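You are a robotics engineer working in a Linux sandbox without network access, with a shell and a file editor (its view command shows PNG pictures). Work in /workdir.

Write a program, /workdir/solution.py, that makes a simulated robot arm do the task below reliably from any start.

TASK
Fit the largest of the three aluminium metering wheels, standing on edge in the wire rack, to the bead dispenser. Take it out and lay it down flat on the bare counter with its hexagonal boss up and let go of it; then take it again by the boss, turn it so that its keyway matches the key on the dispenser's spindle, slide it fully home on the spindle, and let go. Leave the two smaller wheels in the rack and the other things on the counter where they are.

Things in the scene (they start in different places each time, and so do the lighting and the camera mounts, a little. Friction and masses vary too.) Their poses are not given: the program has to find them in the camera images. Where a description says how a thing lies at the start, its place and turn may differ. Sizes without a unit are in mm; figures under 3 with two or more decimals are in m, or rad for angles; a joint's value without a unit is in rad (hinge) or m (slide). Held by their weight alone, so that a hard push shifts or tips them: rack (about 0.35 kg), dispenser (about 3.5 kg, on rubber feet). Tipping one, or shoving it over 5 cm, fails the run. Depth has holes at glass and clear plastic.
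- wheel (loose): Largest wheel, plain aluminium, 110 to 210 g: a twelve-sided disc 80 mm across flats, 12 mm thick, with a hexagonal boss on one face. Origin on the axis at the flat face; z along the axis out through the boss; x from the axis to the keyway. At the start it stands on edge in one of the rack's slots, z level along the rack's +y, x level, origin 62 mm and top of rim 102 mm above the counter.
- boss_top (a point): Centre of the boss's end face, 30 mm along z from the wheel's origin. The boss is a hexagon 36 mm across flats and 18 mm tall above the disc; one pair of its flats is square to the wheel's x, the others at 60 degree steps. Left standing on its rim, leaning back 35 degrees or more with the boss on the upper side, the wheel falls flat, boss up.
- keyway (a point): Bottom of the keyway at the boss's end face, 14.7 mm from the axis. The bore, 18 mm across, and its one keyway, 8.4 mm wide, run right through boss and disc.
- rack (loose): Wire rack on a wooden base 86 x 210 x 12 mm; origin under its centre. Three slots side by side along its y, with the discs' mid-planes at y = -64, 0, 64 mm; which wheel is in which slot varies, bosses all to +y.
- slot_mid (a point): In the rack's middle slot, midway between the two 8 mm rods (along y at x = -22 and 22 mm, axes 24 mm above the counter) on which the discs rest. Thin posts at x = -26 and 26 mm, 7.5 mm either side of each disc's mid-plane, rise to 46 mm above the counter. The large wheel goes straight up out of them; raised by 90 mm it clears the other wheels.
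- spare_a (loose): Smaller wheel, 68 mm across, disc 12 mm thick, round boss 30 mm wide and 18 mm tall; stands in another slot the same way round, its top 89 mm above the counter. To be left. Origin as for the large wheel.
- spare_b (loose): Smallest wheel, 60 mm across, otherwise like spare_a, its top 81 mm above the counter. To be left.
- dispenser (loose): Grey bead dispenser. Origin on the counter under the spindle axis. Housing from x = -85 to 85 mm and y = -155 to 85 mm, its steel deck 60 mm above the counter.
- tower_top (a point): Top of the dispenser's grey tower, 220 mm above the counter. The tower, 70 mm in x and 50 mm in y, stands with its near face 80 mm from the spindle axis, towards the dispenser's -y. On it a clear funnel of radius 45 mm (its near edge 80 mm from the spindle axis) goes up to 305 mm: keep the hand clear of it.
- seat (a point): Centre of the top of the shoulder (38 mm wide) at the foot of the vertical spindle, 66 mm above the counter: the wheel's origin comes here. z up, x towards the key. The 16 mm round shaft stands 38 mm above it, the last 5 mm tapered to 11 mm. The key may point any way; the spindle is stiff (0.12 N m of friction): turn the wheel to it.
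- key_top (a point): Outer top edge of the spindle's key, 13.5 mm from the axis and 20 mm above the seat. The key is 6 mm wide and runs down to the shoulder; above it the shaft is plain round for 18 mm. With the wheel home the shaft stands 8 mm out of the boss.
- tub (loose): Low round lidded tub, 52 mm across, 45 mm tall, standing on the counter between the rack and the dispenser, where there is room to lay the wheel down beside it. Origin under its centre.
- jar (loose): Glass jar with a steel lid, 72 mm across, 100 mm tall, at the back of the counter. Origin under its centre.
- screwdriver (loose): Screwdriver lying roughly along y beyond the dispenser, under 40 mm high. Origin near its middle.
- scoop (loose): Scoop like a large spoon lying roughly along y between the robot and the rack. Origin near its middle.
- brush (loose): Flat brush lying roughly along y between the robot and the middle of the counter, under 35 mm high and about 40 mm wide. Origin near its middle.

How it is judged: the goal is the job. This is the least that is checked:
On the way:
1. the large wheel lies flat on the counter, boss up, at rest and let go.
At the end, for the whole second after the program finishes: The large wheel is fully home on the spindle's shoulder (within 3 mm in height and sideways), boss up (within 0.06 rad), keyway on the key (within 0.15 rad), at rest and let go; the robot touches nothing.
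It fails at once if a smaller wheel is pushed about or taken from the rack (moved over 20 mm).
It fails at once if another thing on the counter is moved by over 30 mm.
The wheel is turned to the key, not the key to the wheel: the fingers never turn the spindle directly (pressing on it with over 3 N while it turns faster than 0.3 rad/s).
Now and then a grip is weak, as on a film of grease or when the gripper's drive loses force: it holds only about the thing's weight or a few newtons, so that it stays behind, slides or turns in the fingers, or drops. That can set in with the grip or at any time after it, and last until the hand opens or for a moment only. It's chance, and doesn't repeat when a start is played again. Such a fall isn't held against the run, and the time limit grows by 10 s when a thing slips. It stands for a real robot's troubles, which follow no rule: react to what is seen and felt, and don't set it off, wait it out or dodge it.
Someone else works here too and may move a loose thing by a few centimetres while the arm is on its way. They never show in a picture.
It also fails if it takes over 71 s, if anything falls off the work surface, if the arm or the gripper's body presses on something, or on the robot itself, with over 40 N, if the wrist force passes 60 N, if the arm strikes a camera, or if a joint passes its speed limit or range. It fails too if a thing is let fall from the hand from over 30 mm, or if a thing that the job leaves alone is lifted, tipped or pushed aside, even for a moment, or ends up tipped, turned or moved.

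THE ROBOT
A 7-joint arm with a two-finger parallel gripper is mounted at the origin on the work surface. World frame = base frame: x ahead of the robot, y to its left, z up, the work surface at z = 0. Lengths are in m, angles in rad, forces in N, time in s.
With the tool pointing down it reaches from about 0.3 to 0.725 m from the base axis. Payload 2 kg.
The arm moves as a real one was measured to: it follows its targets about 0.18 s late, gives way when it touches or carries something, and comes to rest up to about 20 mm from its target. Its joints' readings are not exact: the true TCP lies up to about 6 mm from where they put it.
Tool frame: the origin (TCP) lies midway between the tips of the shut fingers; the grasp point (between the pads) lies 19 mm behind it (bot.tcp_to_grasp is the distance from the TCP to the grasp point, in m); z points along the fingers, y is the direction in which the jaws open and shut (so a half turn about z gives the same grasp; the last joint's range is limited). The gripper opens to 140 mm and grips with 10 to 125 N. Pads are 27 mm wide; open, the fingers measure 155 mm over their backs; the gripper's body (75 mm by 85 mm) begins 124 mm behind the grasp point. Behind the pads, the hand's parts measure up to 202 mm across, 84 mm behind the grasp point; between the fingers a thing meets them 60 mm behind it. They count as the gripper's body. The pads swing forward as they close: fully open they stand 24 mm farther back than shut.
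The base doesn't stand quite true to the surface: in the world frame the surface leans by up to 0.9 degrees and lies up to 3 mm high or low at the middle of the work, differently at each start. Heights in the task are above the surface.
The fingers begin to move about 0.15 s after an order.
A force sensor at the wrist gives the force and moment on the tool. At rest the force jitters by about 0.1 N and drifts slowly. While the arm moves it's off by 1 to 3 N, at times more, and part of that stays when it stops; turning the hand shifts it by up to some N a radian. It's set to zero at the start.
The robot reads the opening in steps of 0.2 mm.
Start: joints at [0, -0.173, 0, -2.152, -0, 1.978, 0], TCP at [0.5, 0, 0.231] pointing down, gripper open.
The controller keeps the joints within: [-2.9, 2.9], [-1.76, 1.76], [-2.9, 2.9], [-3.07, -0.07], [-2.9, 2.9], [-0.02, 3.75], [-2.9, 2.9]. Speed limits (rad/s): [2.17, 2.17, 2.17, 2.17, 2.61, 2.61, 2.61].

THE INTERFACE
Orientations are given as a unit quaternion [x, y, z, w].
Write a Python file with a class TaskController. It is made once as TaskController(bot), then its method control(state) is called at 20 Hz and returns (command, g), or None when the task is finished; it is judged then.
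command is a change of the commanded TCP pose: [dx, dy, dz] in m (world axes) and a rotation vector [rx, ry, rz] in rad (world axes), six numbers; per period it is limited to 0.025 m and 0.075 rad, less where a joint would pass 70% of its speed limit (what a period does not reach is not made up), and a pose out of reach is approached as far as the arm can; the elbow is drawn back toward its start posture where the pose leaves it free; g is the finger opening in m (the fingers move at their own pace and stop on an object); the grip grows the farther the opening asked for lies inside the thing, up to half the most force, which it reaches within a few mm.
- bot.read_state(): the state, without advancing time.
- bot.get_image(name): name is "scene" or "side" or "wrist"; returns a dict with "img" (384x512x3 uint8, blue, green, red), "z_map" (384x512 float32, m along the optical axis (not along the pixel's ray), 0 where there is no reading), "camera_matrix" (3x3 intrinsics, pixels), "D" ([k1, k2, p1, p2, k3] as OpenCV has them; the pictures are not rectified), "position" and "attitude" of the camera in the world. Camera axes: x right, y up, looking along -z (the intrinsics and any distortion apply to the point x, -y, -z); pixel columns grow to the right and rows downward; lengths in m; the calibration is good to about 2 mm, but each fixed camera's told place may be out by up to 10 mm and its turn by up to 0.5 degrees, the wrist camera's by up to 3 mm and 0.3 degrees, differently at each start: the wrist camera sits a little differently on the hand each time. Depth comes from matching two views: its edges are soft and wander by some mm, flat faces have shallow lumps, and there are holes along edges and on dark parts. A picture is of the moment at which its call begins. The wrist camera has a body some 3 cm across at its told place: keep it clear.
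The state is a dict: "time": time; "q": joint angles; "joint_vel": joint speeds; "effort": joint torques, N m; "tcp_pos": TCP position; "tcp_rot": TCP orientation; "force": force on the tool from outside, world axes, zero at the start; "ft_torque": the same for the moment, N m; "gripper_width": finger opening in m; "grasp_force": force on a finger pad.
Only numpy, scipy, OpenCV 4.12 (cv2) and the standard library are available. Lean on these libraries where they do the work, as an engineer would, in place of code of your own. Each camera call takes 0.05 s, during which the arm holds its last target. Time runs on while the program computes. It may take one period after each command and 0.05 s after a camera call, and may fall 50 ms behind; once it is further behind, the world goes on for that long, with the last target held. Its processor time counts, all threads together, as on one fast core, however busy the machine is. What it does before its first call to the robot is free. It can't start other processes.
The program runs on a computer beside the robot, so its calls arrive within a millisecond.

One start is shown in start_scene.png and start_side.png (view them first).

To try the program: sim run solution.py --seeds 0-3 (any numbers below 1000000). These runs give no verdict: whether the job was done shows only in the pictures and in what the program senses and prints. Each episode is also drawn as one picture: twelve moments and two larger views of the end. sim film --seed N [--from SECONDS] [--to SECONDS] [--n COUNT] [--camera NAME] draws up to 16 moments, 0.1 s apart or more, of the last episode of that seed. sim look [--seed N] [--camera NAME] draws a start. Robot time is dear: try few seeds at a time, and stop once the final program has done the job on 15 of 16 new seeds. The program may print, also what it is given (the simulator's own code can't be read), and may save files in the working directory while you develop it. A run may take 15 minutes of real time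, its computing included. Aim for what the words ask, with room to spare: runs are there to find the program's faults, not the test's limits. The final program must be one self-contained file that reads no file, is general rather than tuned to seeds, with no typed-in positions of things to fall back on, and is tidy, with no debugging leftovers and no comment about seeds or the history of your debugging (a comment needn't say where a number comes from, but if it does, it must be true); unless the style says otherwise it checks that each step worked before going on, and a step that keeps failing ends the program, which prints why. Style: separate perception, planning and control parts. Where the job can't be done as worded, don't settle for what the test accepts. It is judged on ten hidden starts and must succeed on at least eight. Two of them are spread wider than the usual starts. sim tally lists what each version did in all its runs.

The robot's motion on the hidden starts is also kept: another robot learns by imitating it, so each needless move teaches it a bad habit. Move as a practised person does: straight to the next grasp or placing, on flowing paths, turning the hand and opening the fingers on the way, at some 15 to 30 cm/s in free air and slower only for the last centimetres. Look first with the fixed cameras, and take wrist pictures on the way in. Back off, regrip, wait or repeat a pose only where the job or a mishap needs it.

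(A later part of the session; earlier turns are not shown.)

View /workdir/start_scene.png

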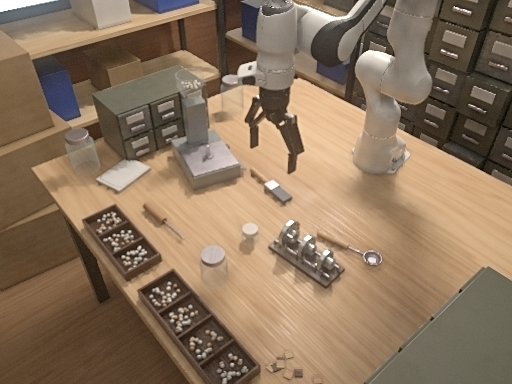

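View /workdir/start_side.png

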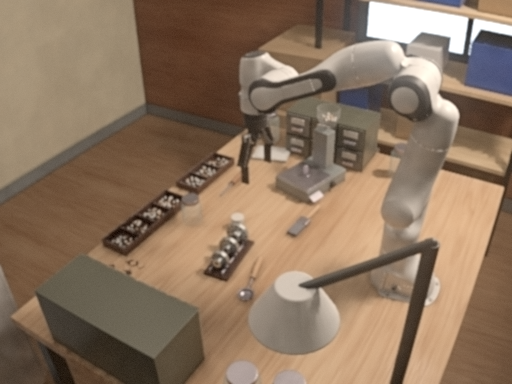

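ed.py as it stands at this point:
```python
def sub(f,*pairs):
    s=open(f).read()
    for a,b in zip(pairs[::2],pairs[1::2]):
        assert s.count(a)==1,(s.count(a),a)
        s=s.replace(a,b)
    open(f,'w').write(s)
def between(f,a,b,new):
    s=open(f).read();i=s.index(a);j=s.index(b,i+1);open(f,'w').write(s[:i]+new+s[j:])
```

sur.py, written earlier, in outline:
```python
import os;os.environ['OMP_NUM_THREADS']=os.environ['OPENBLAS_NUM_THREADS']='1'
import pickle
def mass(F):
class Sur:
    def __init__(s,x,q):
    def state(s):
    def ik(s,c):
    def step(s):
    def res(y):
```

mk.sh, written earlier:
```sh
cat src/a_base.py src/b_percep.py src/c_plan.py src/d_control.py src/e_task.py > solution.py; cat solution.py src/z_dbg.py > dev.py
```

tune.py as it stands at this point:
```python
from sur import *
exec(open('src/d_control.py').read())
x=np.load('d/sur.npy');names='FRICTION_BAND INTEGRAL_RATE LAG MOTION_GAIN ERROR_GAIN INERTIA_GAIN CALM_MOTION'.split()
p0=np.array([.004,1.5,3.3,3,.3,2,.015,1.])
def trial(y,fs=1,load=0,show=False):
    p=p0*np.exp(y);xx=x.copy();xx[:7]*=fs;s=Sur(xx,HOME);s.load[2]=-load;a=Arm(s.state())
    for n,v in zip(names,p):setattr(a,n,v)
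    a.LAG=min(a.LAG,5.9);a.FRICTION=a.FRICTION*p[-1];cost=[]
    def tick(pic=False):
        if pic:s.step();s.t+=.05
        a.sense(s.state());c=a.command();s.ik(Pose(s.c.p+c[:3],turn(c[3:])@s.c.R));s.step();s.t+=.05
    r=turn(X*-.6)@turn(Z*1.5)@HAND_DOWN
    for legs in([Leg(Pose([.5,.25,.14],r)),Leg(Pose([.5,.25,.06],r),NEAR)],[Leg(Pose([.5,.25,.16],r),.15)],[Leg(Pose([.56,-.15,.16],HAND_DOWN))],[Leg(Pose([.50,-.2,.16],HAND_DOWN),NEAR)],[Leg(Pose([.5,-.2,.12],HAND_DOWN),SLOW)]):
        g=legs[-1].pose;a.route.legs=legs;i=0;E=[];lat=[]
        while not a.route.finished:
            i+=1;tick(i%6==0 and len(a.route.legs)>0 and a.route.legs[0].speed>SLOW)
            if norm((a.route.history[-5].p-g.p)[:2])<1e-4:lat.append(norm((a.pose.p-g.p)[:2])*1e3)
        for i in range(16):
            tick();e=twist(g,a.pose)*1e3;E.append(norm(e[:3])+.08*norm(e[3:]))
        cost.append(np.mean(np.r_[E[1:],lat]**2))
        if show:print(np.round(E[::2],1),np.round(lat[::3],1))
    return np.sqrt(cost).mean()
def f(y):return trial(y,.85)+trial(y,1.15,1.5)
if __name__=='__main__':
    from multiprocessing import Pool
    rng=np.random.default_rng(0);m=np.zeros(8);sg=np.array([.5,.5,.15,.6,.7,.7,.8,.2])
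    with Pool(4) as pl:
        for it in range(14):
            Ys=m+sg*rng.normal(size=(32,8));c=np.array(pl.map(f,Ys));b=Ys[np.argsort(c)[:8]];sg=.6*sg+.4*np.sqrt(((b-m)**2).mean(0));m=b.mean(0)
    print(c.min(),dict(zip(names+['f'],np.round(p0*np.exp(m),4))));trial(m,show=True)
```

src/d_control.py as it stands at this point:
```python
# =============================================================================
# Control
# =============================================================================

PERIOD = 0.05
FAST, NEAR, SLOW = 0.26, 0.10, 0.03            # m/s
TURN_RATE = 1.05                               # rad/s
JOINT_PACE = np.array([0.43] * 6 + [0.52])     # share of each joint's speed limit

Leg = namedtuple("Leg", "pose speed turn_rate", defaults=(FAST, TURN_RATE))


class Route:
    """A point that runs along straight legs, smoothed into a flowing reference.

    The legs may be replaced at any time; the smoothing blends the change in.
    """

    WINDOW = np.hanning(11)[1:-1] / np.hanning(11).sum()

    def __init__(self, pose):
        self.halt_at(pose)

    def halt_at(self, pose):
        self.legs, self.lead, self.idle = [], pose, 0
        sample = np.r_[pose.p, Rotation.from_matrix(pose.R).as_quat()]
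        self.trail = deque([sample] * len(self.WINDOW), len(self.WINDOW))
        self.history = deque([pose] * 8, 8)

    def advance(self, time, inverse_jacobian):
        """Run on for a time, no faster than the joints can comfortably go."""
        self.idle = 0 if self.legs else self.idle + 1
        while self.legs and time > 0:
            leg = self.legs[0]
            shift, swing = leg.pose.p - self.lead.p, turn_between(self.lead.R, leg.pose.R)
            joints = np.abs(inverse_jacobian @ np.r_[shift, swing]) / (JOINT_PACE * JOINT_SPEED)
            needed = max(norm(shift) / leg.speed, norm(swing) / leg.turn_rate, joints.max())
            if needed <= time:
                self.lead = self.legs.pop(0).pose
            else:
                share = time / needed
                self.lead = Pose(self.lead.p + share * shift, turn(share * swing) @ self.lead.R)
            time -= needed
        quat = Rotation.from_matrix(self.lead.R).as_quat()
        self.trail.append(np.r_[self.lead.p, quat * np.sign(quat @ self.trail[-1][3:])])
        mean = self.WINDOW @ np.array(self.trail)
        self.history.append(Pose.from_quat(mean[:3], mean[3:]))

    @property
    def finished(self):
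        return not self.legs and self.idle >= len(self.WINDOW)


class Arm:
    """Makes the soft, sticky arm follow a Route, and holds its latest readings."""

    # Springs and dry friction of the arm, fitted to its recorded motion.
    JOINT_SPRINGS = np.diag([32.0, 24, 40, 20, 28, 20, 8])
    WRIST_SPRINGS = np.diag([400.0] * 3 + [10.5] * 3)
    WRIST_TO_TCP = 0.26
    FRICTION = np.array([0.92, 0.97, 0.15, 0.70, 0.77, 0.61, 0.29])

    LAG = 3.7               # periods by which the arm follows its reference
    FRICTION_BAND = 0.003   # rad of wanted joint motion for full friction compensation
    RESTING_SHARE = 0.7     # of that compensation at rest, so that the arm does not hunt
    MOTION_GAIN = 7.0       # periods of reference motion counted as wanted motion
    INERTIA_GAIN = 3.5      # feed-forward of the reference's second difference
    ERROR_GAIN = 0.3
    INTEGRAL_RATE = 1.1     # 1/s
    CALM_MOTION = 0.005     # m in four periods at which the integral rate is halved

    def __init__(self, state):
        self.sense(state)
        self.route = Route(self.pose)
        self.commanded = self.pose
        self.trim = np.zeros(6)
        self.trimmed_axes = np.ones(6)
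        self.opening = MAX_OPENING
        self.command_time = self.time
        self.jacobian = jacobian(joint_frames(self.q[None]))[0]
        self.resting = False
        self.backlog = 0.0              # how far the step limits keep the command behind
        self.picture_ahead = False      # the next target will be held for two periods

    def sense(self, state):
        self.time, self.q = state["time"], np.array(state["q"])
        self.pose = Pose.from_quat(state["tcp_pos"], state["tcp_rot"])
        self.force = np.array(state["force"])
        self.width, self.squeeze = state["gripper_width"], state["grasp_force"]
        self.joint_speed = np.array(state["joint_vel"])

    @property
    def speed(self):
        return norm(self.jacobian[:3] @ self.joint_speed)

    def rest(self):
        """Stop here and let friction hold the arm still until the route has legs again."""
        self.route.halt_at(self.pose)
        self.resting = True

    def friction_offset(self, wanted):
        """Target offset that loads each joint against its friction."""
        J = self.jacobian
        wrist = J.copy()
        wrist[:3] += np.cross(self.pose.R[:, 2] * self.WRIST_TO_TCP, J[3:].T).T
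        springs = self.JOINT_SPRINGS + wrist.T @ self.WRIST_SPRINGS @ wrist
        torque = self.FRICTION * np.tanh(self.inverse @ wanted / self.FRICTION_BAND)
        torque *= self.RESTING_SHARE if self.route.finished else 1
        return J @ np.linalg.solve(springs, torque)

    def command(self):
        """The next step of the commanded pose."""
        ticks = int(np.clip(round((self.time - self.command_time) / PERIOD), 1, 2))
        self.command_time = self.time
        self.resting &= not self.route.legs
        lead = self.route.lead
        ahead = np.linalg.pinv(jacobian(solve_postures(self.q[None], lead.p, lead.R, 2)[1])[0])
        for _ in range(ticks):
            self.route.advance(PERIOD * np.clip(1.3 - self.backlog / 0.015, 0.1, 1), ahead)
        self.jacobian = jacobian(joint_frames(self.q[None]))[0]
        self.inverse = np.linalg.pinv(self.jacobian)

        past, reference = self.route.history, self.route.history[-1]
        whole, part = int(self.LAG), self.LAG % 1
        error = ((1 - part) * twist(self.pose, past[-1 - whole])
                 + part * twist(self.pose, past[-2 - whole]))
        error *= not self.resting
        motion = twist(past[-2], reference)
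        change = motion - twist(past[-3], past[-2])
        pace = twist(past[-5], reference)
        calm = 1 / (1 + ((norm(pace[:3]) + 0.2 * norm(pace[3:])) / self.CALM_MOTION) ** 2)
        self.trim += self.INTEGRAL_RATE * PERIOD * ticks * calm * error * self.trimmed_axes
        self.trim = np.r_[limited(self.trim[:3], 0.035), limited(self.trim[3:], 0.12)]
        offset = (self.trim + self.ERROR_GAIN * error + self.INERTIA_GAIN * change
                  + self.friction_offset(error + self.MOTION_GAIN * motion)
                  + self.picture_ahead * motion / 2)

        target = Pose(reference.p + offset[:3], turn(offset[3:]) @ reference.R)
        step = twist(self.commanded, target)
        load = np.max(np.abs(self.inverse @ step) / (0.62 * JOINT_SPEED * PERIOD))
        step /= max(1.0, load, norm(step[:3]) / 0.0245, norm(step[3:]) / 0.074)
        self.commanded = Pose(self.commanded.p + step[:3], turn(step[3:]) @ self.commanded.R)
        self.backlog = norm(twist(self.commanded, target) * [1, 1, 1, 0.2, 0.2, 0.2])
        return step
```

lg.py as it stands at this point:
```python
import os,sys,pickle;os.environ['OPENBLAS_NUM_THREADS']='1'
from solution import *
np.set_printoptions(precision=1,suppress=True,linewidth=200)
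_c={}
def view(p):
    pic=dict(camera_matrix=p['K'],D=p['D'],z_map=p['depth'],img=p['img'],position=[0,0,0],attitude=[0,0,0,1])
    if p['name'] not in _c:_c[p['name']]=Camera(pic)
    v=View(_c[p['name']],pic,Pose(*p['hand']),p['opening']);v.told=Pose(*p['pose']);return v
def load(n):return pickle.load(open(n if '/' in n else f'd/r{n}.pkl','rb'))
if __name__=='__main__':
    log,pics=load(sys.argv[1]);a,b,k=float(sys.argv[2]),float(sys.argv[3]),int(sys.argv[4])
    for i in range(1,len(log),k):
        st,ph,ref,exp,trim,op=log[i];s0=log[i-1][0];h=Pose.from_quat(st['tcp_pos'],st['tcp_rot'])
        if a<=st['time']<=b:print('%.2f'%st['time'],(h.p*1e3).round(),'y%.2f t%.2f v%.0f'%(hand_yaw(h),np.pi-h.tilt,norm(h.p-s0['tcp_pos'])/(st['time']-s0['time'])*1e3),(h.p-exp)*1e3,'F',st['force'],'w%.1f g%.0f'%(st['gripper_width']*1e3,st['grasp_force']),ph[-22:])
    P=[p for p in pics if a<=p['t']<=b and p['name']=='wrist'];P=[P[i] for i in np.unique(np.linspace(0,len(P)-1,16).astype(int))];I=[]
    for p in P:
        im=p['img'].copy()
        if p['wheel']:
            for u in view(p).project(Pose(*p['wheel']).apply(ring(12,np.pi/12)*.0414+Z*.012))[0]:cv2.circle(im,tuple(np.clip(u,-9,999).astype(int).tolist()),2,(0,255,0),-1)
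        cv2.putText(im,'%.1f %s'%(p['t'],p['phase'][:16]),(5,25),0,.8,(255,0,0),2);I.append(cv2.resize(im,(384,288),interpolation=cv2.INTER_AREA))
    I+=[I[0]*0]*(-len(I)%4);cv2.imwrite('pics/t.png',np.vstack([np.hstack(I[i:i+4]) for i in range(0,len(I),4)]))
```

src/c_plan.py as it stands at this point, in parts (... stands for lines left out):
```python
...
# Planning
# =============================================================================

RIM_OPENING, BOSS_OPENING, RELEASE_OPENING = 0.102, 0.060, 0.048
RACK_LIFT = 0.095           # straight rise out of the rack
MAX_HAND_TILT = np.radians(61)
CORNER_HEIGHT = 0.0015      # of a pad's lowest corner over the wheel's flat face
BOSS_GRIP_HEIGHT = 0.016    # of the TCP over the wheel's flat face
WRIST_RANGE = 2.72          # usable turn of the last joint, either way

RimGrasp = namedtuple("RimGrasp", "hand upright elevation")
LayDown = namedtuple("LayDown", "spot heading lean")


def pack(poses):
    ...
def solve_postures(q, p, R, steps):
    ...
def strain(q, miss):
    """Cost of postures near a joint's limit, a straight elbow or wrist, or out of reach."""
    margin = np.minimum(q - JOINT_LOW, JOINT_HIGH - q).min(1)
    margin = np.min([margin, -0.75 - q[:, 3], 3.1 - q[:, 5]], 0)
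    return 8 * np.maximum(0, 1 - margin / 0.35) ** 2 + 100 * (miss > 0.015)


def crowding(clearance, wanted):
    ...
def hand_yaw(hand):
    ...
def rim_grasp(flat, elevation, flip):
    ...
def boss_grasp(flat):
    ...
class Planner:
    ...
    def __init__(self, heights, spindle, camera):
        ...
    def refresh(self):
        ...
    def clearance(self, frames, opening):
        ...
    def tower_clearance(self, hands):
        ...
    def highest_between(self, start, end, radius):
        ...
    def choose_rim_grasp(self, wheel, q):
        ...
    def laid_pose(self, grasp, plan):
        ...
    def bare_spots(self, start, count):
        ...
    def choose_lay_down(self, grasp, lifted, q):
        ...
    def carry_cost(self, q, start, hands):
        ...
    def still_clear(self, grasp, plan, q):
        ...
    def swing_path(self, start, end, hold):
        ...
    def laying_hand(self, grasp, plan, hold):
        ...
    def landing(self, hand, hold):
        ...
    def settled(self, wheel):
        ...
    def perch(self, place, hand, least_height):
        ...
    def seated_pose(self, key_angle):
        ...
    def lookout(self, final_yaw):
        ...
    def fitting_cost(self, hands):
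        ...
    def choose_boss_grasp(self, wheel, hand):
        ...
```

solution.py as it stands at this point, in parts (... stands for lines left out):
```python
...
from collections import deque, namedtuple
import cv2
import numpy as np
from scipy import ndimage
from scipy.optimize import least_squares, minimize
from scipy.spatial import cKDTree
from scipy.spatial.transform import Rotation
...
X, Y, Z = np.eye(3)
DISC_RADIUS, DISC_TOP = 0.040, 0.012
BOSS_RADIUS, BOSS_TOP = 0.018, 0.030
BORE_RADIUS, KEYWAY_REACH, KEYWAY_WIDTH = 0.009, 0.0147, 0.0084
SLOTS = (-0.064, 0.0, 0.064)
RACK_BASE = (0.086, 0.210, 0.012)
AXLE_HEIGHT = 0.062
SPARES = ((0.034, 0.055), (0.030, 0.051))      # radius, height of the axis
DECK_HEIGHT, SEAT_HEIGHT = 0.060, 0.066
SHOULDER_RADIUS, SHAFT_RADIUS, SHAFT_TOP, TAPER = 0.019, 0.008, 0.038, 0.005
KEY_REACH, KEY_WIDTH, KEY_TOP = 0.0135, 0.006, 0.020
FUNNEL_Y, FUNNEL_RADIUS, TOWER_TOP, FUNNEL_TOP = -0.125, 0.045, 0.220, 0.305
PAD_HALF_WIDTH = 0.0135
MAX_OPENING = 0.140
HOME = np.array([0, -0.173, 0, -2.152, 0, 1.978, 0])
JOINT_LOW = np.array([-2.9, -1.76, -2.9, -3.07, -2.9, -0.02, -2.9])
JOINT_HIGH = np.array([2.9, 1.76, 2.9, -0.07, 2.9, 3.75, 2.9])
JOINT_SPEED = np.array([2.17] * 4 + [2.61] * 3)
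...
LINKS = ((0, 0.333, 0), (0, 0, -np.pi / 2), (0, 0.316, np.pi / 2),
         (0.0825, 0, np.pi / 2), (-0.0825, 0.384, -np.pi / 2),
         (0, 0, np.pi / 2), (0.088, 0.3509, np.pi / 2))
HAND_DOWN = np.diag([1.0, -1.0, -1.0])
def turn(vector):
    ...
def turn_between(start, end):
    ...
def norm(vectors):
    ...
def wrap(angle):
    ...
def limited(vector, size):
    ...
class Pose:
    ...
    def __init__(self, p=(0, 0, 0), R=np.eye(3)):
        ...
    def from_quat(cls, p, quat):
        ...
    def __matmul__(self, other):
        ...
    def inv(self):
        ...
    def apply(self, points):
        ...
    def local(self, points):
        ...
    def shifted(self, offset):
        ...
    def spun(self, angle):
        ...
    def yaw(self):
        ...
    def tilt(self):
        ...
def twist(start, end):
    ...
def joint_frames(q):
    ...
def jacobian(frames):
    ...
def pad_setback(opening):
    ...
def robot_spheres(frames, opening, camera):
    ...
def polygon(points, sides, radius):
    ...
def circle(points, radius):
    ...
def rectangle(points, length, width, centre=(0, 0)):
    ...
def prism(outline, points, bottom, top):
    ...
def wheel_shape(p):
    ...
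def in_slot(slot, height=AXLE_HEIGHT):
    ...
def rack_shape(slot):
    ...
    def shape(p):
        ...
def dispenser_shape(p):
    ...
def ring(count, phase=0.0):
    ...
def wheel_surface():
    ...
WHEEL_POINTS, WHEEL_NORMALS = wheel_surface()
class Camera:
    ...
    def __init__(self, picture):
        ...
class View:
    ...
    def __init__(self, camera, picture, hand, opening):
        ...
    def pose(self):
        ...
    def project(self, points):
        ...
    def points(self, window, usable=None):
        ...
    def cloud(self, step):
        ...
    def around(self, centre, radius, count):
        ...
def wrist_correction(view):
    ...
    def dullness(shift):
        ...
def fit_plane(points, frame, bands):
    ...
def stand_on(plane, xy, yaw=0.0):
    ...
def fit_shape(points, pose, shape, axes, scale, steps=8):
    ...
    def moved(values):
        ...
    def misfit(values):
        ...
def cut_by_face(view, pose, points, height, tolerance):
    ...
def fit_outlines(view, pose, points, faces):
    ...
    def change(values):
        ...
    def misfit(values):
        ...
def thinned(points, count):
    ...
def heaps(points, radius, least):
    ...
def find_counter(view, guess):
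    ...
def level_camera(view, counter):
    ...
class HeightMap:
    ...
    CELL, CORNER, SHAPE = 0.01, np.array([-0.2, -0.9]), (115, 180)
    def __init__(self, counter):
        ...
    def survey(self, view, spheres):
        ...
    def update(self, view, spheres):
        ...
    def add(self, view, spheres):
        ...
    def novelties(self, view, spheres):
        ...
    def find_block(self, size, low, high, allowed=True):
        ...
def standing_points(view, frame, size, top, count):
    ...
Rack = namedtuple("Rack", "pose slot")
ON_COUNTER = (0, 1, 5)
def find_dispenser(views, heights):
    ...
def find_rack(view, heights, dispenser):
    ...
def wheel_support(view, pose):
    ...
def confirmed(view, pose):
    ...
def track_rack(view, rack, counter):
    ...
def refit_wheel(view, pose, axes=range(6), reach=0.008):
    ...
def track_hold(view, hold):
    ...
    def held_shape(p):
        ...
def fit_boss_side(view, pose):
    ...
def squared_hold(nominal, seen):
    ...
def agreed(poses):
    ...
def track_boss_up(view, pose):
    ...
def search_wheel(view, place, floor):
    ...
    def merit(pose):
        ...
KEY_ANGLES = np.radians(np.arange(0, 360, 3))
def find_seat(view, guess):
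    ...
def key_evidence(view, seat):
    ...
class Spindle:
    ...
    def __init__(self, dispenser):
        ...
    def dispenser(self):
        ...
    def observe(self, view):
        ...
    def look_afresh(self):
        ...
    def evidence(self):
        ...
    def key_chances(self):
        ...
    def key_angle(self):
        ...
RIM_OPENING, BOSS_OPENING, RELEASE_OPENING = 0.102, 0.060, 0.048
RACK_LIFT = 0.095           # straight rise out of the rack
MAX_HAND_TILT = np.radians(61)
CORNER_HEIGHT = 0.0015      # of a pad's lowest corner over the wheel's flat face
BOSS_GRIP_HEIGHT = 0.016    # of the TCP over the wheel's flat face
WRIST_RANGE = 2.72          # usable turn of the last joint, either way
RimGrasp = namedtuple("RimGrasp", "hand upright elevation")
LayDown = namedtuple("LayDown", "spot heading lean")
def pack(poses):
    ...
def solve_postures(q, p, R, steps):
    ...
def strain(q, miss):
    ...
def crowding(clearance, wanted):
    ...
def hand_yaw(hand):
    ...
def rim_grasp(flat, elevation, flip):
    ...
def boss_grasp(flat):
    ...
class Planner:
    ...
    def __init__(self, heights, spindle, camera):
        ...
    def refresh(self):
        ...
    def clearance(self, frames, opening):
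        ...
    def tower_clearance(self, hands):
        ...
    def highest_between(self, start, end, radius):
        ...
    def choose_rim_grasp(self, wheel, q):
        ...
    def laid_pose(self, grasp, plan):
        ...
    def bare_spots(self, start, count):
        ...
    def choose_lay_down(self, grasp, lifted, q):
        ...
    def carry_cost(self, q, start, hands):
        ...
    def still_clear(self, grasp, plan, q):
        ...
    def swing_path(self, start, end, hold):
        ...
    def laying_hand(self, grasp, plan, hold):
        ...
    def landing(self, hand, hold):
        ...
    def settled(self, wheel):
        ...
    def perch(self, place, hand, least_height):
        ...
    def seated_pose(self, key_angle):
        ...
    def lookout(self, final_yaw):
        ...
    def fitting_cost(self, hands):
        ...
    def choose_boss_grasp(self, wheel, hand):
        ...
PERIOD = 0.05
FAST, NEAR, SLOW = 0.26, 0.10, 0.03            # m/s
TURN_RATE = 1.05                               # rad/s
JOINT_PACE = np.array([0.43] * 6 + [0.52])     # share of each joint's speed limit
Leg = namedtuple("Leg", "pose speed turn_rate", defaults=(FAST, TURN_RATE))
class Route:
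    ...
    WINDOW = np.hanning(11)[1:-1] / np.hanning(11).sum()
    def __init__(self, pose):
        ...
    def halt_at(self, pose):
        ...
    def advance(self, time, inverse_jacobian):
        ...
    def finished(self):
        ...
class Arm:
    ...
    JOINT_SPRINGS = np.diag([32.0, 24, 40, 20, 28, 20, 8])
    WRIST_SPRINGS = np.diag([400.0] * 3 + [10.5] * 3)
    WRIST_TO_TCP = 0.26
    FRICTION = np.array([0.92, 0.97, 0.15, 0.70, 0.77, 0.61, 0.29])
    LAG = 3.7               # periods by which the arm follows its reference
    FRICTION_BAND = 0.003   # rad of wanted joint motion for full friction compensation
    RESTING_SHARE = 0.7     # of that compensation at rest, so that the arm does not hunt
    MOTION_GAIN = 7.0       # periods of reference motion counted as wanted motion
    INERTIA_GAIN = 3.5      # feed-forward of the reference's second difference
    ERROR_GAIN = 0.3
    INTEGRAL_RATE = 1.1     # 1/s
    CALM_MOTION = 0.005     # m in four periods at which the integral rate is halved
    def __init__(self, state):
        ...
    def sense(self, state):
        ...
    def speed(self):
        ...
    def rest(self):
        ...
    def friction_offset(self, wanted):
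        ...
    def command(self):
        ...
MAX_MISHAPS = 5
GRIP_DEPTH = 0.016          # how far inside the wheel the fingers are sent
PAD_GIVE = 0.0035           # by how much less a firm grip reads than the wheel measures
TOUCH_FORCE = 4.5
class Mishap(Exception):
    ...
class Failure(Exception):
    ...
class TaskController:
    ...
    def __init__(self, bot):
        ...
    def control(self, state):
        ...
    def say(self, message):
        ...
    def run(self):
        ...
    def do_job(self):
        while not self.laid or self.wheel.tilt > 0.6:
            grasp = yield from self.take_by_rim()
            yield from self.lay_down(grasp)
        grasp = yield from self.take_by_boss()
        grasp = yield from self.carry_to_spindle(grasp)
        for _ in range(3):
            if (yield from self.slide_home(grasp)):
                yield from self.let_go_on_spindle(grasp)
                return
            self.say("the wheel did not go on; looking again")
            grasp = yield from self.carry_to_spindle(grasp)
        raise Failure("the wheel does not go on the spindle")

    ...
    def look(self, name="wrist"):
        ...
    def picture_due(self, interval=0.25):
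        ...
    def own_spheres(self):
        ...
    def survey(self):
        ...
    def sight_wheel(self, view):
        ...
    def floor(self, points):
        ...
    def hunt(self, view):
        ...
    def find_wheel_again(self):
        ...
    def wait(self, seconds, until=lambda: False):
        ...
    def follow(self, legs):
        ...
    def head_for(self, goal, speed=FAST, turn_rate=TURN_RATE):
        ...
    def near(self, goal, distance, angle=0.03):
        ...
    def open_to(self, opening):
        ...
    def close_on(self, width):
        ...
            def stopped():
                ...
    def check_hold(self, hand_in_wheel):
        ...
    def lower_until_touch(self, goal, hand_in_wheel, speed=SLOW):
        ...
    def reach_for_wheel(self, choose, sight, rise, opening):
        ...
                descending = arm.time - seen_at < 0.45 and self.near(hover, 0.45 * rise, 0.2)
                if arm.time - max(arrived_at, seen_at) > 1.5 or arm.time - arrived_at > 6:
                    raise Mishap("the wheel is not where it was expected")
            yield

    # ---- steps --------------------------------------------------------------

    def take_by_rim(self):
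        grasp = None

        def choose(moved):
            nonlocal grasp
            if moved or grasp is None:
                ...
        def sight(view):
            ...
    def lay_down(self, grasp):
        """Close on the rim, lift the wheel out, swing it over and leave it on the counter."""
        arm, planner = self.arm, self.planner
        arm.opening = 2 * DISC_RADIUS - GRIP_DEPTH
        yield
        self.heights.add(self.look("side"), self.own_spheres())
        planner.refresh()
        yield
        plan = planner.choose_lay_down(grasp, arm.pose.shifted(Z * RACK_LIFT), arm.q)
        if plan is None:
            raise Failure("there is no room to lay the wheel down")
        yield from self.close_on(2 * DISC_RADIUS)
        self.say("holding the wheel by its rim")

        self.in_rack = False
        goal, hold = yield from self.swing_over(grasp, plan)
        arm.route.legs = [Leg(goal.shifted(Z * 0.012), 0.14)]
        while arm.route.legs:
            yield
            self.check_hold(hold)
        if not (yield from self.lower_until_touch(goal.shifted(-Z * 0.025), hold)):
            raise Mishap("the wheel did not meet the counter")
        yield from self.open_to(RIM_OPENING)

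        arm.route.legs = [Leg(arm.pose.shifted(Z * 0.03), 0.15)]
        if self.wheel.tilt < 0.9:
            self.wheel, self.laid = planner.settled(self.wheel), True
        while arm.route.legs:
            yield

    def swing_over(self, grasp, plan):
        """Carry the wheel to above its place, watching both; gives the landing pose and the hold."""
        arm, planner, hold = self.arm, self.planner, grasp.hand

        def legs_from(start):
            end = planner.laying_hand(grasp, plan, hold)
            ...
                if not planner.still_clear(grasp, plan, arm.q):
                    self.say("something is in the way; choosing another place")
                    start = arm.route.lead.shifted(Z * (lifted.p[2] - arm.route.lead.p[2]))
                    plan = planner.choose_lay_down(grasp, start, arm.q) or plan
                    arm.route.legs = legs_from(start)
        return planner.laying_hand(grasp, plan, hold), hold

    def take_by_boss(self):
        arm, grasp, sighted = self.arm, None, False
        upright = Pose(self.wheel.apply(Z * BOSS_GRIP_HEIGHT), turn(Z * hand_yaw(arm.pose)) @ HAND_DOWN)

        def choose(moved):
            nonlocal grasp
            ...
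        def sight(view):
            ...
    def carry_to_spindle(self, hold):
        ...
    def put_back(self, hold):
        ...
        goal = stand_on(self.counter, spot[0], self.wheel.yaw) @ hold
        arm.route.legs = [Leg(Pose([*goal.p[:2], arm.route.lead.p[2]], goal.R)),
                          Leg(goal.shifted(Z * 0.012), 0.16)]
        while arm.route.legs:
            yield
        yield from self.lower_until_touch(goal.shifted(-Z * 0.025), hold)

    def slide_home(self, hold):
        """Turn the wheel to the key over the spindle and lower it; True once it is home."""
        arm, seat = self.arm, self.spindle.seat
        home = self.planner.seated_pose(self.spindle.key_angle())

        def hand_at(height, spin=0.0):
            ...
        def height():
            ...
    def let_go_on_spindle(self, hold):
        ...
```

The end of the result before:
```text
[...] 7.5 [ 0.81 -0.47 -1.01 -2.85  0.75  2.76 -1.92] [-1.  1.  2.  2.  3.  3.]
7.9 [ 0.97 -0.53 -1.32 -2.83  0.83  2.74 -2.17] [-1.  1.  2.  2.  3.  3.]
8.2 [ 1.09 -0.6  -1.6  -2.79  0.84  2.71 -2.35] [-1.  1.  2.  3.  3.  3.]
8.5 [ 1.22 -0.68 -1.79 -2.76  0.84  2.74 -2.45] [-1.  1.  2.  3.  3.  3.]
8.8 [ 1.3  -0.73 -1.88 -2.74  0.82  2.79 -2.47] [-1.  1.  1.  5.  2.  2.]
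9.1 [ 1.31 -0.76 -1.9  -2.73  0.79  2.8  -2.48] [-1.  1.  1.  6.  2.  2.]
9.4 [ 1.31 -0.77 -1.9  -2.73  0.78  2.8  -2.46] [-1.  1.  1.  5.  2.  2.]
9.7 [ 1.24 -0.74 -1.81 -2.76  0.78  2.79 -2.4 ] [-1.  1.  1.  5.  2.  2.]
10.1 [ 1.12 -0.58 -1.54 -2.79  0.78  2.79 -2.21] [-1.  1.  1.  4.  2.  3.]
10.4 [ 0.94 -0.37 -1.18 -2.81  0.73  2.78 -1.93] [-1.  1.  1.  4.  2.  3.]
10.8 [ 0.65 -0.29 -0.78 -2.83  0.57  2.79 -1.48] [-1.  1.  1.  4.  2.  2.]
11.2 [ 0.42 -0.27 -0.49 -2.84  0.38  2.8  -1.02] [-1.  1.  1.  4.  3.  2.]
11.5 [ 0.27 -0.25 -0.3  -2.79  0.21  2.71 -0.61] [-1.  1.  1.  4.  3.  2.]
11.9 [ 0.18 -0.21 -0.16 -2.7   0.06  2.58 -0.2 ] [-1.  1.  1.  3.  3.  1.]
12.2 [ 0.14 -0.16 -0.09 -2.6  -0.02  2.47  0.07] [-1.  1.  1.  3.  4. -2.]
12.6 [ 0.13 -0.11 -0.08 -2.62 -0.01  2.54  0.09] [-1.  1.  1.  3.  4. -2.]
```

```bash
cd /workdir; cat > t8.py <<'E'
from lg import *
for n in '64214000 56322783 68135017 56584194 33036449 83444'.split():
    log,pics=load(n);tips={};Wz=[];Hz=[]
    for p in pics[3:]:
        if p['name']!='wrist':continue
        v=view(p);w=p['opening']
        if p['phase'].startswith('take'):
            zs=np.arange(-.03,.008,.0002);g=np.log(v.image.mean(2)+10)
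            pts=np.array([[x,-w/2,z] for z in zs for x in np.linspace(-.01,.01,9)])
            a=ndimage.map_coordinates(g,v.project(v.hand.apply(pts))[0].T[::-1],order=1).reshape(-1,9).mean(1)
            tips.setdefault(round(w*1e3),[]).append(zs[ndimage.gaussian_filter1d(a,5,order=1).argmax()]*1e3)
        if p['phase'].startswith(('take_by_boss','carry')):
            r=track_boss_up(v,Pose(*p['wheel']))
            if p['phase'][0]=='t':Wz.append(r.p*1e3 if r else [0,0,0])
            else:Hz.append(np.r_[v.hand.local(r.p)*1e3,1e3*(v.hand.inv()@r).R[:2,2]] if r else [np.nan]*5)
    print(n,{k:round(float(np.median(t)),1) for k,t in tips.items() if len(t)>2},np.array(Wz)[:,2],np.nanmean(Hz,0),np.nanstd(Hz,0),np.isnan(Hz)[:,0].sum(),len(Hz))
print([pad_setback(w)*1e3 for w in(.06,.102)])
E
python3 t8.py
python3 - <<'E'
from ed import *
sub('src/d_control.py','''        error *= not self.resting
''','''        drift = twist(past[-2 - whole], past[-1 - whole]) - PERIOD * self.jacobian @ self.joint_speed
        error, drift = np.array([error, drift]) * (not self.resting)
        foreseen = error + self.FORESIGHT * drift
''','self.ERROR_GAIN * error','self.ERROR_GAIN * foreseen','friction_offset(error +','friction_offset(foreseen +','    ERROR_GAIN =','    FORESIGHT = 1.0         # periods by which the error is extrapolated\n    ERROR_GAIN =')
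E
cat > sur2.py <<'E'
from sur import *
x0=np.load('d/sur.npy');segs=[]
L=pickle.load(open('d/ex2.pkl','rb'))[:520];segs.append([(l[0],l[0]['time'],l[1],l[2]) for l in L])
for n in '64214000 56322783 68135017 56584194'.split():
    L=pickle.load(open(f'd/r{n}.pkl','rb'))[0];segs.append([(l[0],*l[5]) for l in L if l[1].startswith('take_by_rim')][1:])
D=[]
for sg in segs:
    s=Sur(x0,sg[0][0]['q']);d=[]
    for st,t,p,r in sg:s.ik(Pose(p,r));d.append((round((t-st['time'])/.05),s.qd))
    D.append((sg[0][0]['q'],d,np.array([l[0]['tcp_pos'] for l in sg]),Rotation.from_quat([l[0]['tcp_rot'] for l in sg]).as_matrix()))
def res(y,show=False):
    out=[]
    for k,(q,d,P,RR) in enumerate(D):
        s=Sur(x0*np.exp(y),q);Q=[]
        for n,qd in d:
            Q.append(s.q)
            for _ in range(n):s.step()
            s.qd=qd;s.step()
        F=joint_frames(np.array(Q))[:,-1];e=np.c_[F[:,:3,3]-P,.3*turn_between(F[:,:3,:3],RR)]*1e3
        out.append((e-e.mean(0)).ravel())
    if show:print([o.std().round(2) for o in out])
    return np.r_[np.concatenate(out),y*3]
from multiprocessing import Pool
with Pool(4) as pl:
    def jac(y):
        r=pl.map(res,[y]+[y+.03*e for e in np.eye(len(y))]);return (np.array(r[1:])-r[0]).T/.03
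    res(0*x0,1);o=least_squares(res,0*x0,jac,max_nfev=14)
res(o.x,1);np.set_printoptions(suppress=True);print(np.round(x0*np.exp(o.x),3));np.save('d/sur2.npy',x0*np.exp(o.x))
E
python3 sur2.py
python3 - <<'E'
from ed import *
sub('tune.py','d/sur.npy','d/sur2.npy',"CALM_MOTION'","CALM_MOTION FORESIGHT RESTING_SHARE'",'[.004,1.5,3.3,3,.3,2,.015,1.]','[.003,1.2,3.7,7,.2,3.5,.005,1.5,.8,1.]','np.zeros(8);sg=np.array([.5,.5,.15,.6,.7,.7,.8,.2])','np.zeros(10);sg=np.array([.4,.4,.1,.4,.8,.4,.6,.6,.25,.2])','trial(y,.85)','trial(y,.8)')
s=open('tune.py').read().replace('[.5,.25,','[.6,.19,');open('tune.py','w').write(s)
E
time python3 tune.py
```

```text
64214000 {102: -10.8, 60: -4.0} [ 0.   0.  -3.2 -3.1 -3.  -3.  -2.9 -3.  -3.  -3. ] [ 0.5 -0.1 15.9  2.8  0.8] [0.1 0.1 0.  0.7 0.4] 0 8
56322783 {102: -12.2, 60: -5.3} [0.  0.  2.7 2.7 2.8 2.9 2.9 2.9] [ 1.2 -0.1 14.9  0.4 -0.1] [0.1 0.2 0.  0.4 0.7] 0 10
68135017 {102: -11.6, 60: -3.2} [ 0.   0.  -5.9 -5.5 -5.3 -4.9 -4.7 -4.6 -4.5 -4.7 -4.7 -4.7] [ 0.4  0.  14.8 -0.7  2.9] [0.1 0.1 0.  0.5 0.9] 0 10
56584194 {102: -11.4, 60: -4.2} [0.  0.  0.6 0.4 0.4 0.4 0.4 0.3 0.3 0.1 0.1 0.  0.1] [ 1.1  0.2 14.9  4.  -2.6] [0.1 0.  0.  0.3 1. ] 0 6
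33036449 {102: -10.8, 60: -3.0} [0.  1.4 1.4 1.8 1.9 2.  2. ] [-0.9  0.1 15.1 -1.   0.3] [0.  0.1 0.  0.6 0.7] 0 9
83444 {102: -10.8, 60: -3.2} [ 0.   0.  -1.2 -1.6 -1.7 -1.7 -1.6] [-1.  -0.  15.5  5.5  1.1] [0.1 0.1 0.  0.6 0.5] 0 9
[3.1409929166199912, 11.223914980404333]
[np.float64(0.53), np.float64(1.09), np.float64(1.03), np.float64(0.98), np.float64(0.9)]
[np.float64(0.54), np.float64(0.99), np.float64(0.91), np.float64(0.89), np.float64(0.75)]
[  0.979   0.951   0.132   0.682   0.745   0.576   0.32  410.362  13.365
  45.982   1.897   0.09    0.025   0.762   0.799   0.258]
Traceback (most recent call last):
  File "/workdir/tune.py", line 29, in <module>
    Ys=m+sg*rng.normal(size=(32,8));c=np.array(pl.map(f,Ys));b=Ys[np.argsort(c)[:8]];sg=.6*sg+.4*np.sqrt(((b-m)**2).mean(0));m=b.mean(0)
         ~~^~~~~~~~~~~~~~~~~~~~~~~~
ValueError: operands could not be broadcast together with shapes (10,) (32,8) 

real	0m0.449s
user	0m0.360s
sys	0m0.068s
```

```bash
cd /workdir; sed -i 's/(32,8)/(32,10)/; s/range(14)/range(16)/' tune.py; time python3 tune.py
```

```text
multiprocessing.pool.RemoteTraceback: 
"""
Traceback (most recent call last):
  File "/workdir/tune.py", line 23, in f
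    def f(y):return trial(y,.8)+trial(y,1.15,1.5)
                    ~~~~~^^^^^^
  File "/workdir/tune.py", line 16, in trial
    i+=1;tick(i%6==0 and len(a.route.legs)>0 and a.route.legs[0].speed>SLOW)
         ~~~~^^^^^^^^^^^^^^^^^^^^^^^^^^^^^^^^^^^^^^^^^^^^^^^^^^^^^^^^^^^^^^^
  File "/workdir/tune.py", line 11, in tick
    a.sense(s.state());c=a.command();s.ik(Pose(s.c.p+c[:3],turn(c[3:])@s.c.R));s.step();s.t+=.05
                         ~~~~~~~~~^^
  File "<string>", line 118, in command
NameError: name 'solve_postures' is not defined
"""

The above exception was the direct cause of the following exception:

Traceback (most recent call last):
  File "/workdir/tune.py", line 29, in <module>
    Ys=m+sg*rng.normal(size=(32,10));c=np.array(pl.map(f,Ys));b=Ys[np.argsort(c)[:8]];sg=.6*sg+.4*np.sqrt(((b-m)**2).mean(0));m=b.mean(0)
                                                ~~~~~~^^^^^^
NameError: name 'solve_postures' is not defined

real	0m0.495s
user	0m0.439s
sys	0m0.072s
```

```bash
cd /workdir; python3 - <<'E'
from ed import *
sub('tune.py',"exec(open('src/d_control.py')","exec(open('src/c_plan.py').read());exec(open('src/d_control.py')","i+=1;tick(i%6==0 and len(a.route.legs)>0 and a.route.legs[0].speed>SLOW)","i+=1;pic=a.picture_ahead;a.picture_ahead=i%4==0 and len(a.route.legs)>0 and a.route.legs[0].speed>SLOW;tick(pic)")
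E
time python3 tune.py
```

```text
1.8201000845029223 {'FRICTION_BAND': np.float64(0.0024), 'INTEGRAL_RATE': np.float64(2.5857), 'LAG': np.float64(2.5808), 'MOTION_GAIN': np.float64(8.3876), 'ERROR_GAIN': np.float64(0.7101), 'INERTIA_GAIN': np.float64(5.0697), 'CALM_MOTION': np.float64(0.0049), 'FORESIGHT': np.float64(1.7429), 'RESTING_SHARE': np.float64(1.0351), 'f': np.float64(0.9092)}
[0.6 0.7 1.2 1.6 0.8 0.7 0.9 1.2] [1.5 1.4 0.4 0.9 1.6]
[1.3 1.4 0.6 0.5 0.6 0.6 0.4 0.6] [1.2 1.5 0.8 0.4 0.8 1.1 0.9]
[3.8 1.1 0.9 0.9 0.4 0.3 0.3 0.7] []
[1.2 0.8 0.9 0.7 0.5 0.5 0.5 0.4] []
[0.7 0.7 0.7 0.7 0.7 0.7 0.7 0.7] [0.3 0.3 0.1 0.7 0.5 0.4 0.4 0.4 0.4 0.4 0.3 0.4]

real	3m41.757s
user	13m54.182s
sys	0m0.172s
```

```bash
cd /workdir; python3 - <<'E'
from ed import *
between('src/d_control.py','    LAG =','    def __init__(self, state)','''    LAG = 2.7               # periods by which the arm follows its reference
    FRICTION_SHARE = 0.9    # of the friction that is compensated
    FRICTION_BAND = 0.003   # rad of wanted joint motion for that compensation to set in
    MOTION_GAIN = 8.0       # periods of reference motion counted as wanted motion
    INERTIA_GAIN = 4.8      # feed-forward of the reference's second difference
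    FORESIGHT = 1.7         # periods by which the error is extrapolated
    ERROR_GAIN = 0.55
    INTEGRAL_RATE = 2.2     # 1/s
    CALM_MOTION = 0.005     # m in four periods at which the integral rate is halved

''')
sub('src/d_control.py','''        torque *= self.RESTING_SHARE if self.route.finished else 1
''','','return J @ np.linalg.solve(springs, torque)','return J @ np.linalg.solve(springs, self.FRICTION_SHARE * torque)')
sub('src/c_plan.py','BOSS_GRIP_HEIGHT = 0.016  ','BOSS_GRIP_HEIGHT = 0.0175 ','-0.75 - q[:, 3], 3.1 - q[:, 5]]','-0.75 - q[:, 3], q[:, 3] + 2.8, 3.1 - q[:, 5]]','a straight elbow or wrist, or out of reach','with the arm straight or folded up, or out of reach')
E
sh mk.sh
cat > mkf.py <<'E'
import sys
base=open('dev.py').read()
T='''
_B2=TaskController
class TaskController(_B2):
    t0=None;t1=None
    def fault(s,r):
        if %r in s.phase and s.t0 is None:s.t0=s.arm.time
        if s.t0 and s.t1 is None and s.arm.time>s.t0+%f:s.t1=s.arm.time;s.w=s.arm.width+.008;s.say(f'  FAULT {s.wheel.p*1e3} {s.wheel.tilt:.2f}')
        if s.t1 and s.arm.time<s.t1+.3:return r[0],s.w
        return r
    def hunt(s,v):
        w=super().hunt(v);s.say(f'  hunt {w and (w.p*1e3,round(w.tilt,2),s.in_rack)}');return w
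'''
K='''
_B2=TaskController
class TaskController(_B2):
    n=0
    def slide_home(s,hold):
        s.n+=1
        return (yield from super().slide_home(Pose(%r).spun(%f)@hold if s.n==1 else hold))
'''
for n,t in dict(f1=T%('swing_over',.3),f2=T%('swing_over',.65),f3=T%('swing_over',1.6),f4=T%('swing_over',2.1),f5=T%('carry_to',1.2),f6=T%('slide_home',.1),f7=K%([0,0,0],.24),f8=K%([.006,0,0],0),f9=T%('slide_home/lower',.5),f10=T%('slide_home',.7),f11=T%('swing_over',1.15)).items():open(n+'.py','w').write(base+t)
E
python3 mkf.py; i=0; for p in f1:9 f3:11 f6:0 f7:1; do sim run ${p%:*}.py --seeds ${p#*:} | grep -v ' run$'; done
```

```text
seed 9: stopped at 27.02 s: the program stopped with an error, or used up its computing time (27.02 s, 0.42 s of it while the program computed)
  peaks (forces smoothed over 0.04 s; joint_speed as a share of its limit): {'wrist_N': 7.48, 'joint_speed': 0.59}; upsets: ['dispenser was moved 22 mm at 21.7 s']
  printed:
    Traceback (most recent call last):
      File "/workdir/f1.py", line 1707, in control
        n='d/r%d.pkl'%(_t.time_ns()//1000%10**8);m=max(s.log,key=lambda l:norm(l[0]['force']));print('maxF',round(m[0]['time'],2),m[0]['force'],m[1],end=' ');pickle.dump((s.log,s.pics),open(n,'wb'));print(n)
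                                                                                                                                                              ~~~~~~~~~~~^^^^^^^^^^^^^^^^^^^^^^^^^^^^^
    OSError: [Errno 27] File too large
      4.4 s    slot 0.0 wheel [612.8 165.   58.7] el 35 plan (array([475.,  25.]), array([-9.8, 90. ]))
      4.5 s  holding the wheel by its rim
      4.9 s    FAULT [614.6 163.   61.5] 1.59
      5.5 s  mishap: the wheel slipped out of the fingers
      7.5 s    hunt (array([614.6, 172.8,  57.1]), np.float64(1.58), True)
      9.8 s    slot 0.0 wheel [615.4 174.4  56.5] el 35 plan (array([475.,  65.]), array([-150.7,   90. ]))
      9.9 s  holding the wheel by its rim
     13.5 s    slide [-8.   0.   4.2] 0.24
     14.4 s    touch True F [-0.8 -0.9  3.2] h 5.9 tilt 0.147
     15.6 s    key 86 ev 291 yaw now -1.07 grasp -2.12 final 2.03
     18.2 s  holding the wheel by its boss
     25.9 s    touch True F [-1.6  0.9  4.9] rel seat [-0.4 -1.6 -0.2] yaw 0.002 tilt 0.004 key 86.0
     27.0 s  done: the wheel is home on the spindle
    maxF 18.27 [-2.4 -0.8  7.6] carry_to_spindle 
seed 9 drawn, picture: /workdir/pics/film_27_9.png
seed 11: ran (20.29 s, 0.64 s of it while the program computed)
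  peaks (forces smoothed over 0.04 s; joint_speed as a share of its limit): {'wrist_N': 8.24, 'joint_speed': 0.54}
  printed:
      3.9 s    slot 0.064 wheel [453.5 273.9  56.1] el 35 plan (array([465.,  25.]), array([-10.8,  80. ]))
      4.0 s  holding the wheel by its rim
      5.7 s    FAULT [464.2 198.  155.7] 1.17
      6.3 s  mishap: the wheel slipped out of the fingers
      8.4 s    hunt (array([471.8, 101.5,  -4.8]), np.float64(0.01), False)
      8.7 s    key -2 ev 1449 yaw now 1.26 grasp -0.40 final 0.50
     11.9 s  holding the wheel by its boss
     17.8 s    touch True F [-1.3 -0.7  4.8] rel seat [ 0.3 -0.  -0.2] yaw 0.001 tilt 0.001 key 4.1
     18.9 s  done: the wheel is home on the spindle
    maxF 17.78 [-2.3  0.9 13.3] slide_home/lower_until_touch/lower_until_touch d/r53964759.pkl
seed 11 drawn, picture: /workdir/pics/film_28_11.png
seed 0: ran (25.61 s, 0.66 s of it while the program computed)
  peaks (forces smoothed over 0.04 s; joint_speed as a share of its limit): {'wrist_N': 7.09, 'joint_speed': 0.55}
  printed:
      3.9 s    slot -0.064 wheel [474.1 236.5  66.2] el 45 plan (array([565., 115.]), array([24.8, 90. ]))
      4.0 s  holding the wheel by its rim
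      6.3 s    slide [8.1 0.  9.6] 0.06
      7.5 s    touch True F [-2.3 -2.8  4.2] h 0.5 tilt 0.011
      8.7 s    key -141 ev 6979 yaw now 2.01 grasp 2.00 final -0.89
     10.4 s  holding the wheel by its boss
     13.4 s    FAULT [ 540.5 -179.   125.4] 0.00
     14.0 s  mishap: the wheel slipped out of the fingers
     16.4 s    hunt (array([ 542.7, -184.6,   63.4]), np.float64(0.09), False)
     16.6 s    key -147 ev 1695 yaw now -0.15 grasp 0.49 final 0.05
     18.8 s  holding the wheel by its boss
     23.1 s    touch True F [-2.   0.5  4.5] rel seat [0.3 0.5 0.3] yaw -0.000 tilt 0.002 key -149.8
     24.1 s  done: the wheel is home on the spindle
    maxF 23.15 [-2.4  0.8  7.1] let_go_on_spindle/open_to/wait d/r91951589.pkl
seed 0 drawn, picture: /workdir/pics/film_29_0.png
seed 1: ran (22.4 s, 0.5 s of it while the program computed)
  peaks (forces smoothed over 0.04 s; joint_speed as a share of its limit): {'wrist_N': 8.18, 'joint_speed': 0.58}
  printed:
      4.3 s    slot 0.0 wheel [475.1 347.7  61.5] el 30 plan (array([495., 125.]), array([35.3, 90. ]))
      4.4 s  holding the wheel by its rim
      6.7 s    slide [0. 0. 0.] 0.00
      7.7 s    touch True F [0.5 1.2 6.3] h 4.6 tilt 0.001
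      8.9 s    key -22 ev 611 yaw now 2.20 grasp 1.13 final 0.13
     11.6 s  holding the wheel by its boss
     16.5 s    touch True F [-2.2  0.6  6.7] rel seat [ 0.6  0.2 18.9] yaw -0.001 tilt 0.003 key -16.2
     16.5 s  the wheel rests on the key; feeling for the keyway
     19.9 s    touch True F [-1.6 -0.1  5.6] rel seat [ 0.5 -0.8 -0.1] yaw -0.098 tilt 0.002 key -16.2
     21.0 s  done: the wheel is home on the spindle
    maxF 4.39 [3.1 5.3 5.7] lay_down/close_on/wait d/r23827219.pkl
seed 1 drawn, picture: /workdir/pics/film_30_1.png
```

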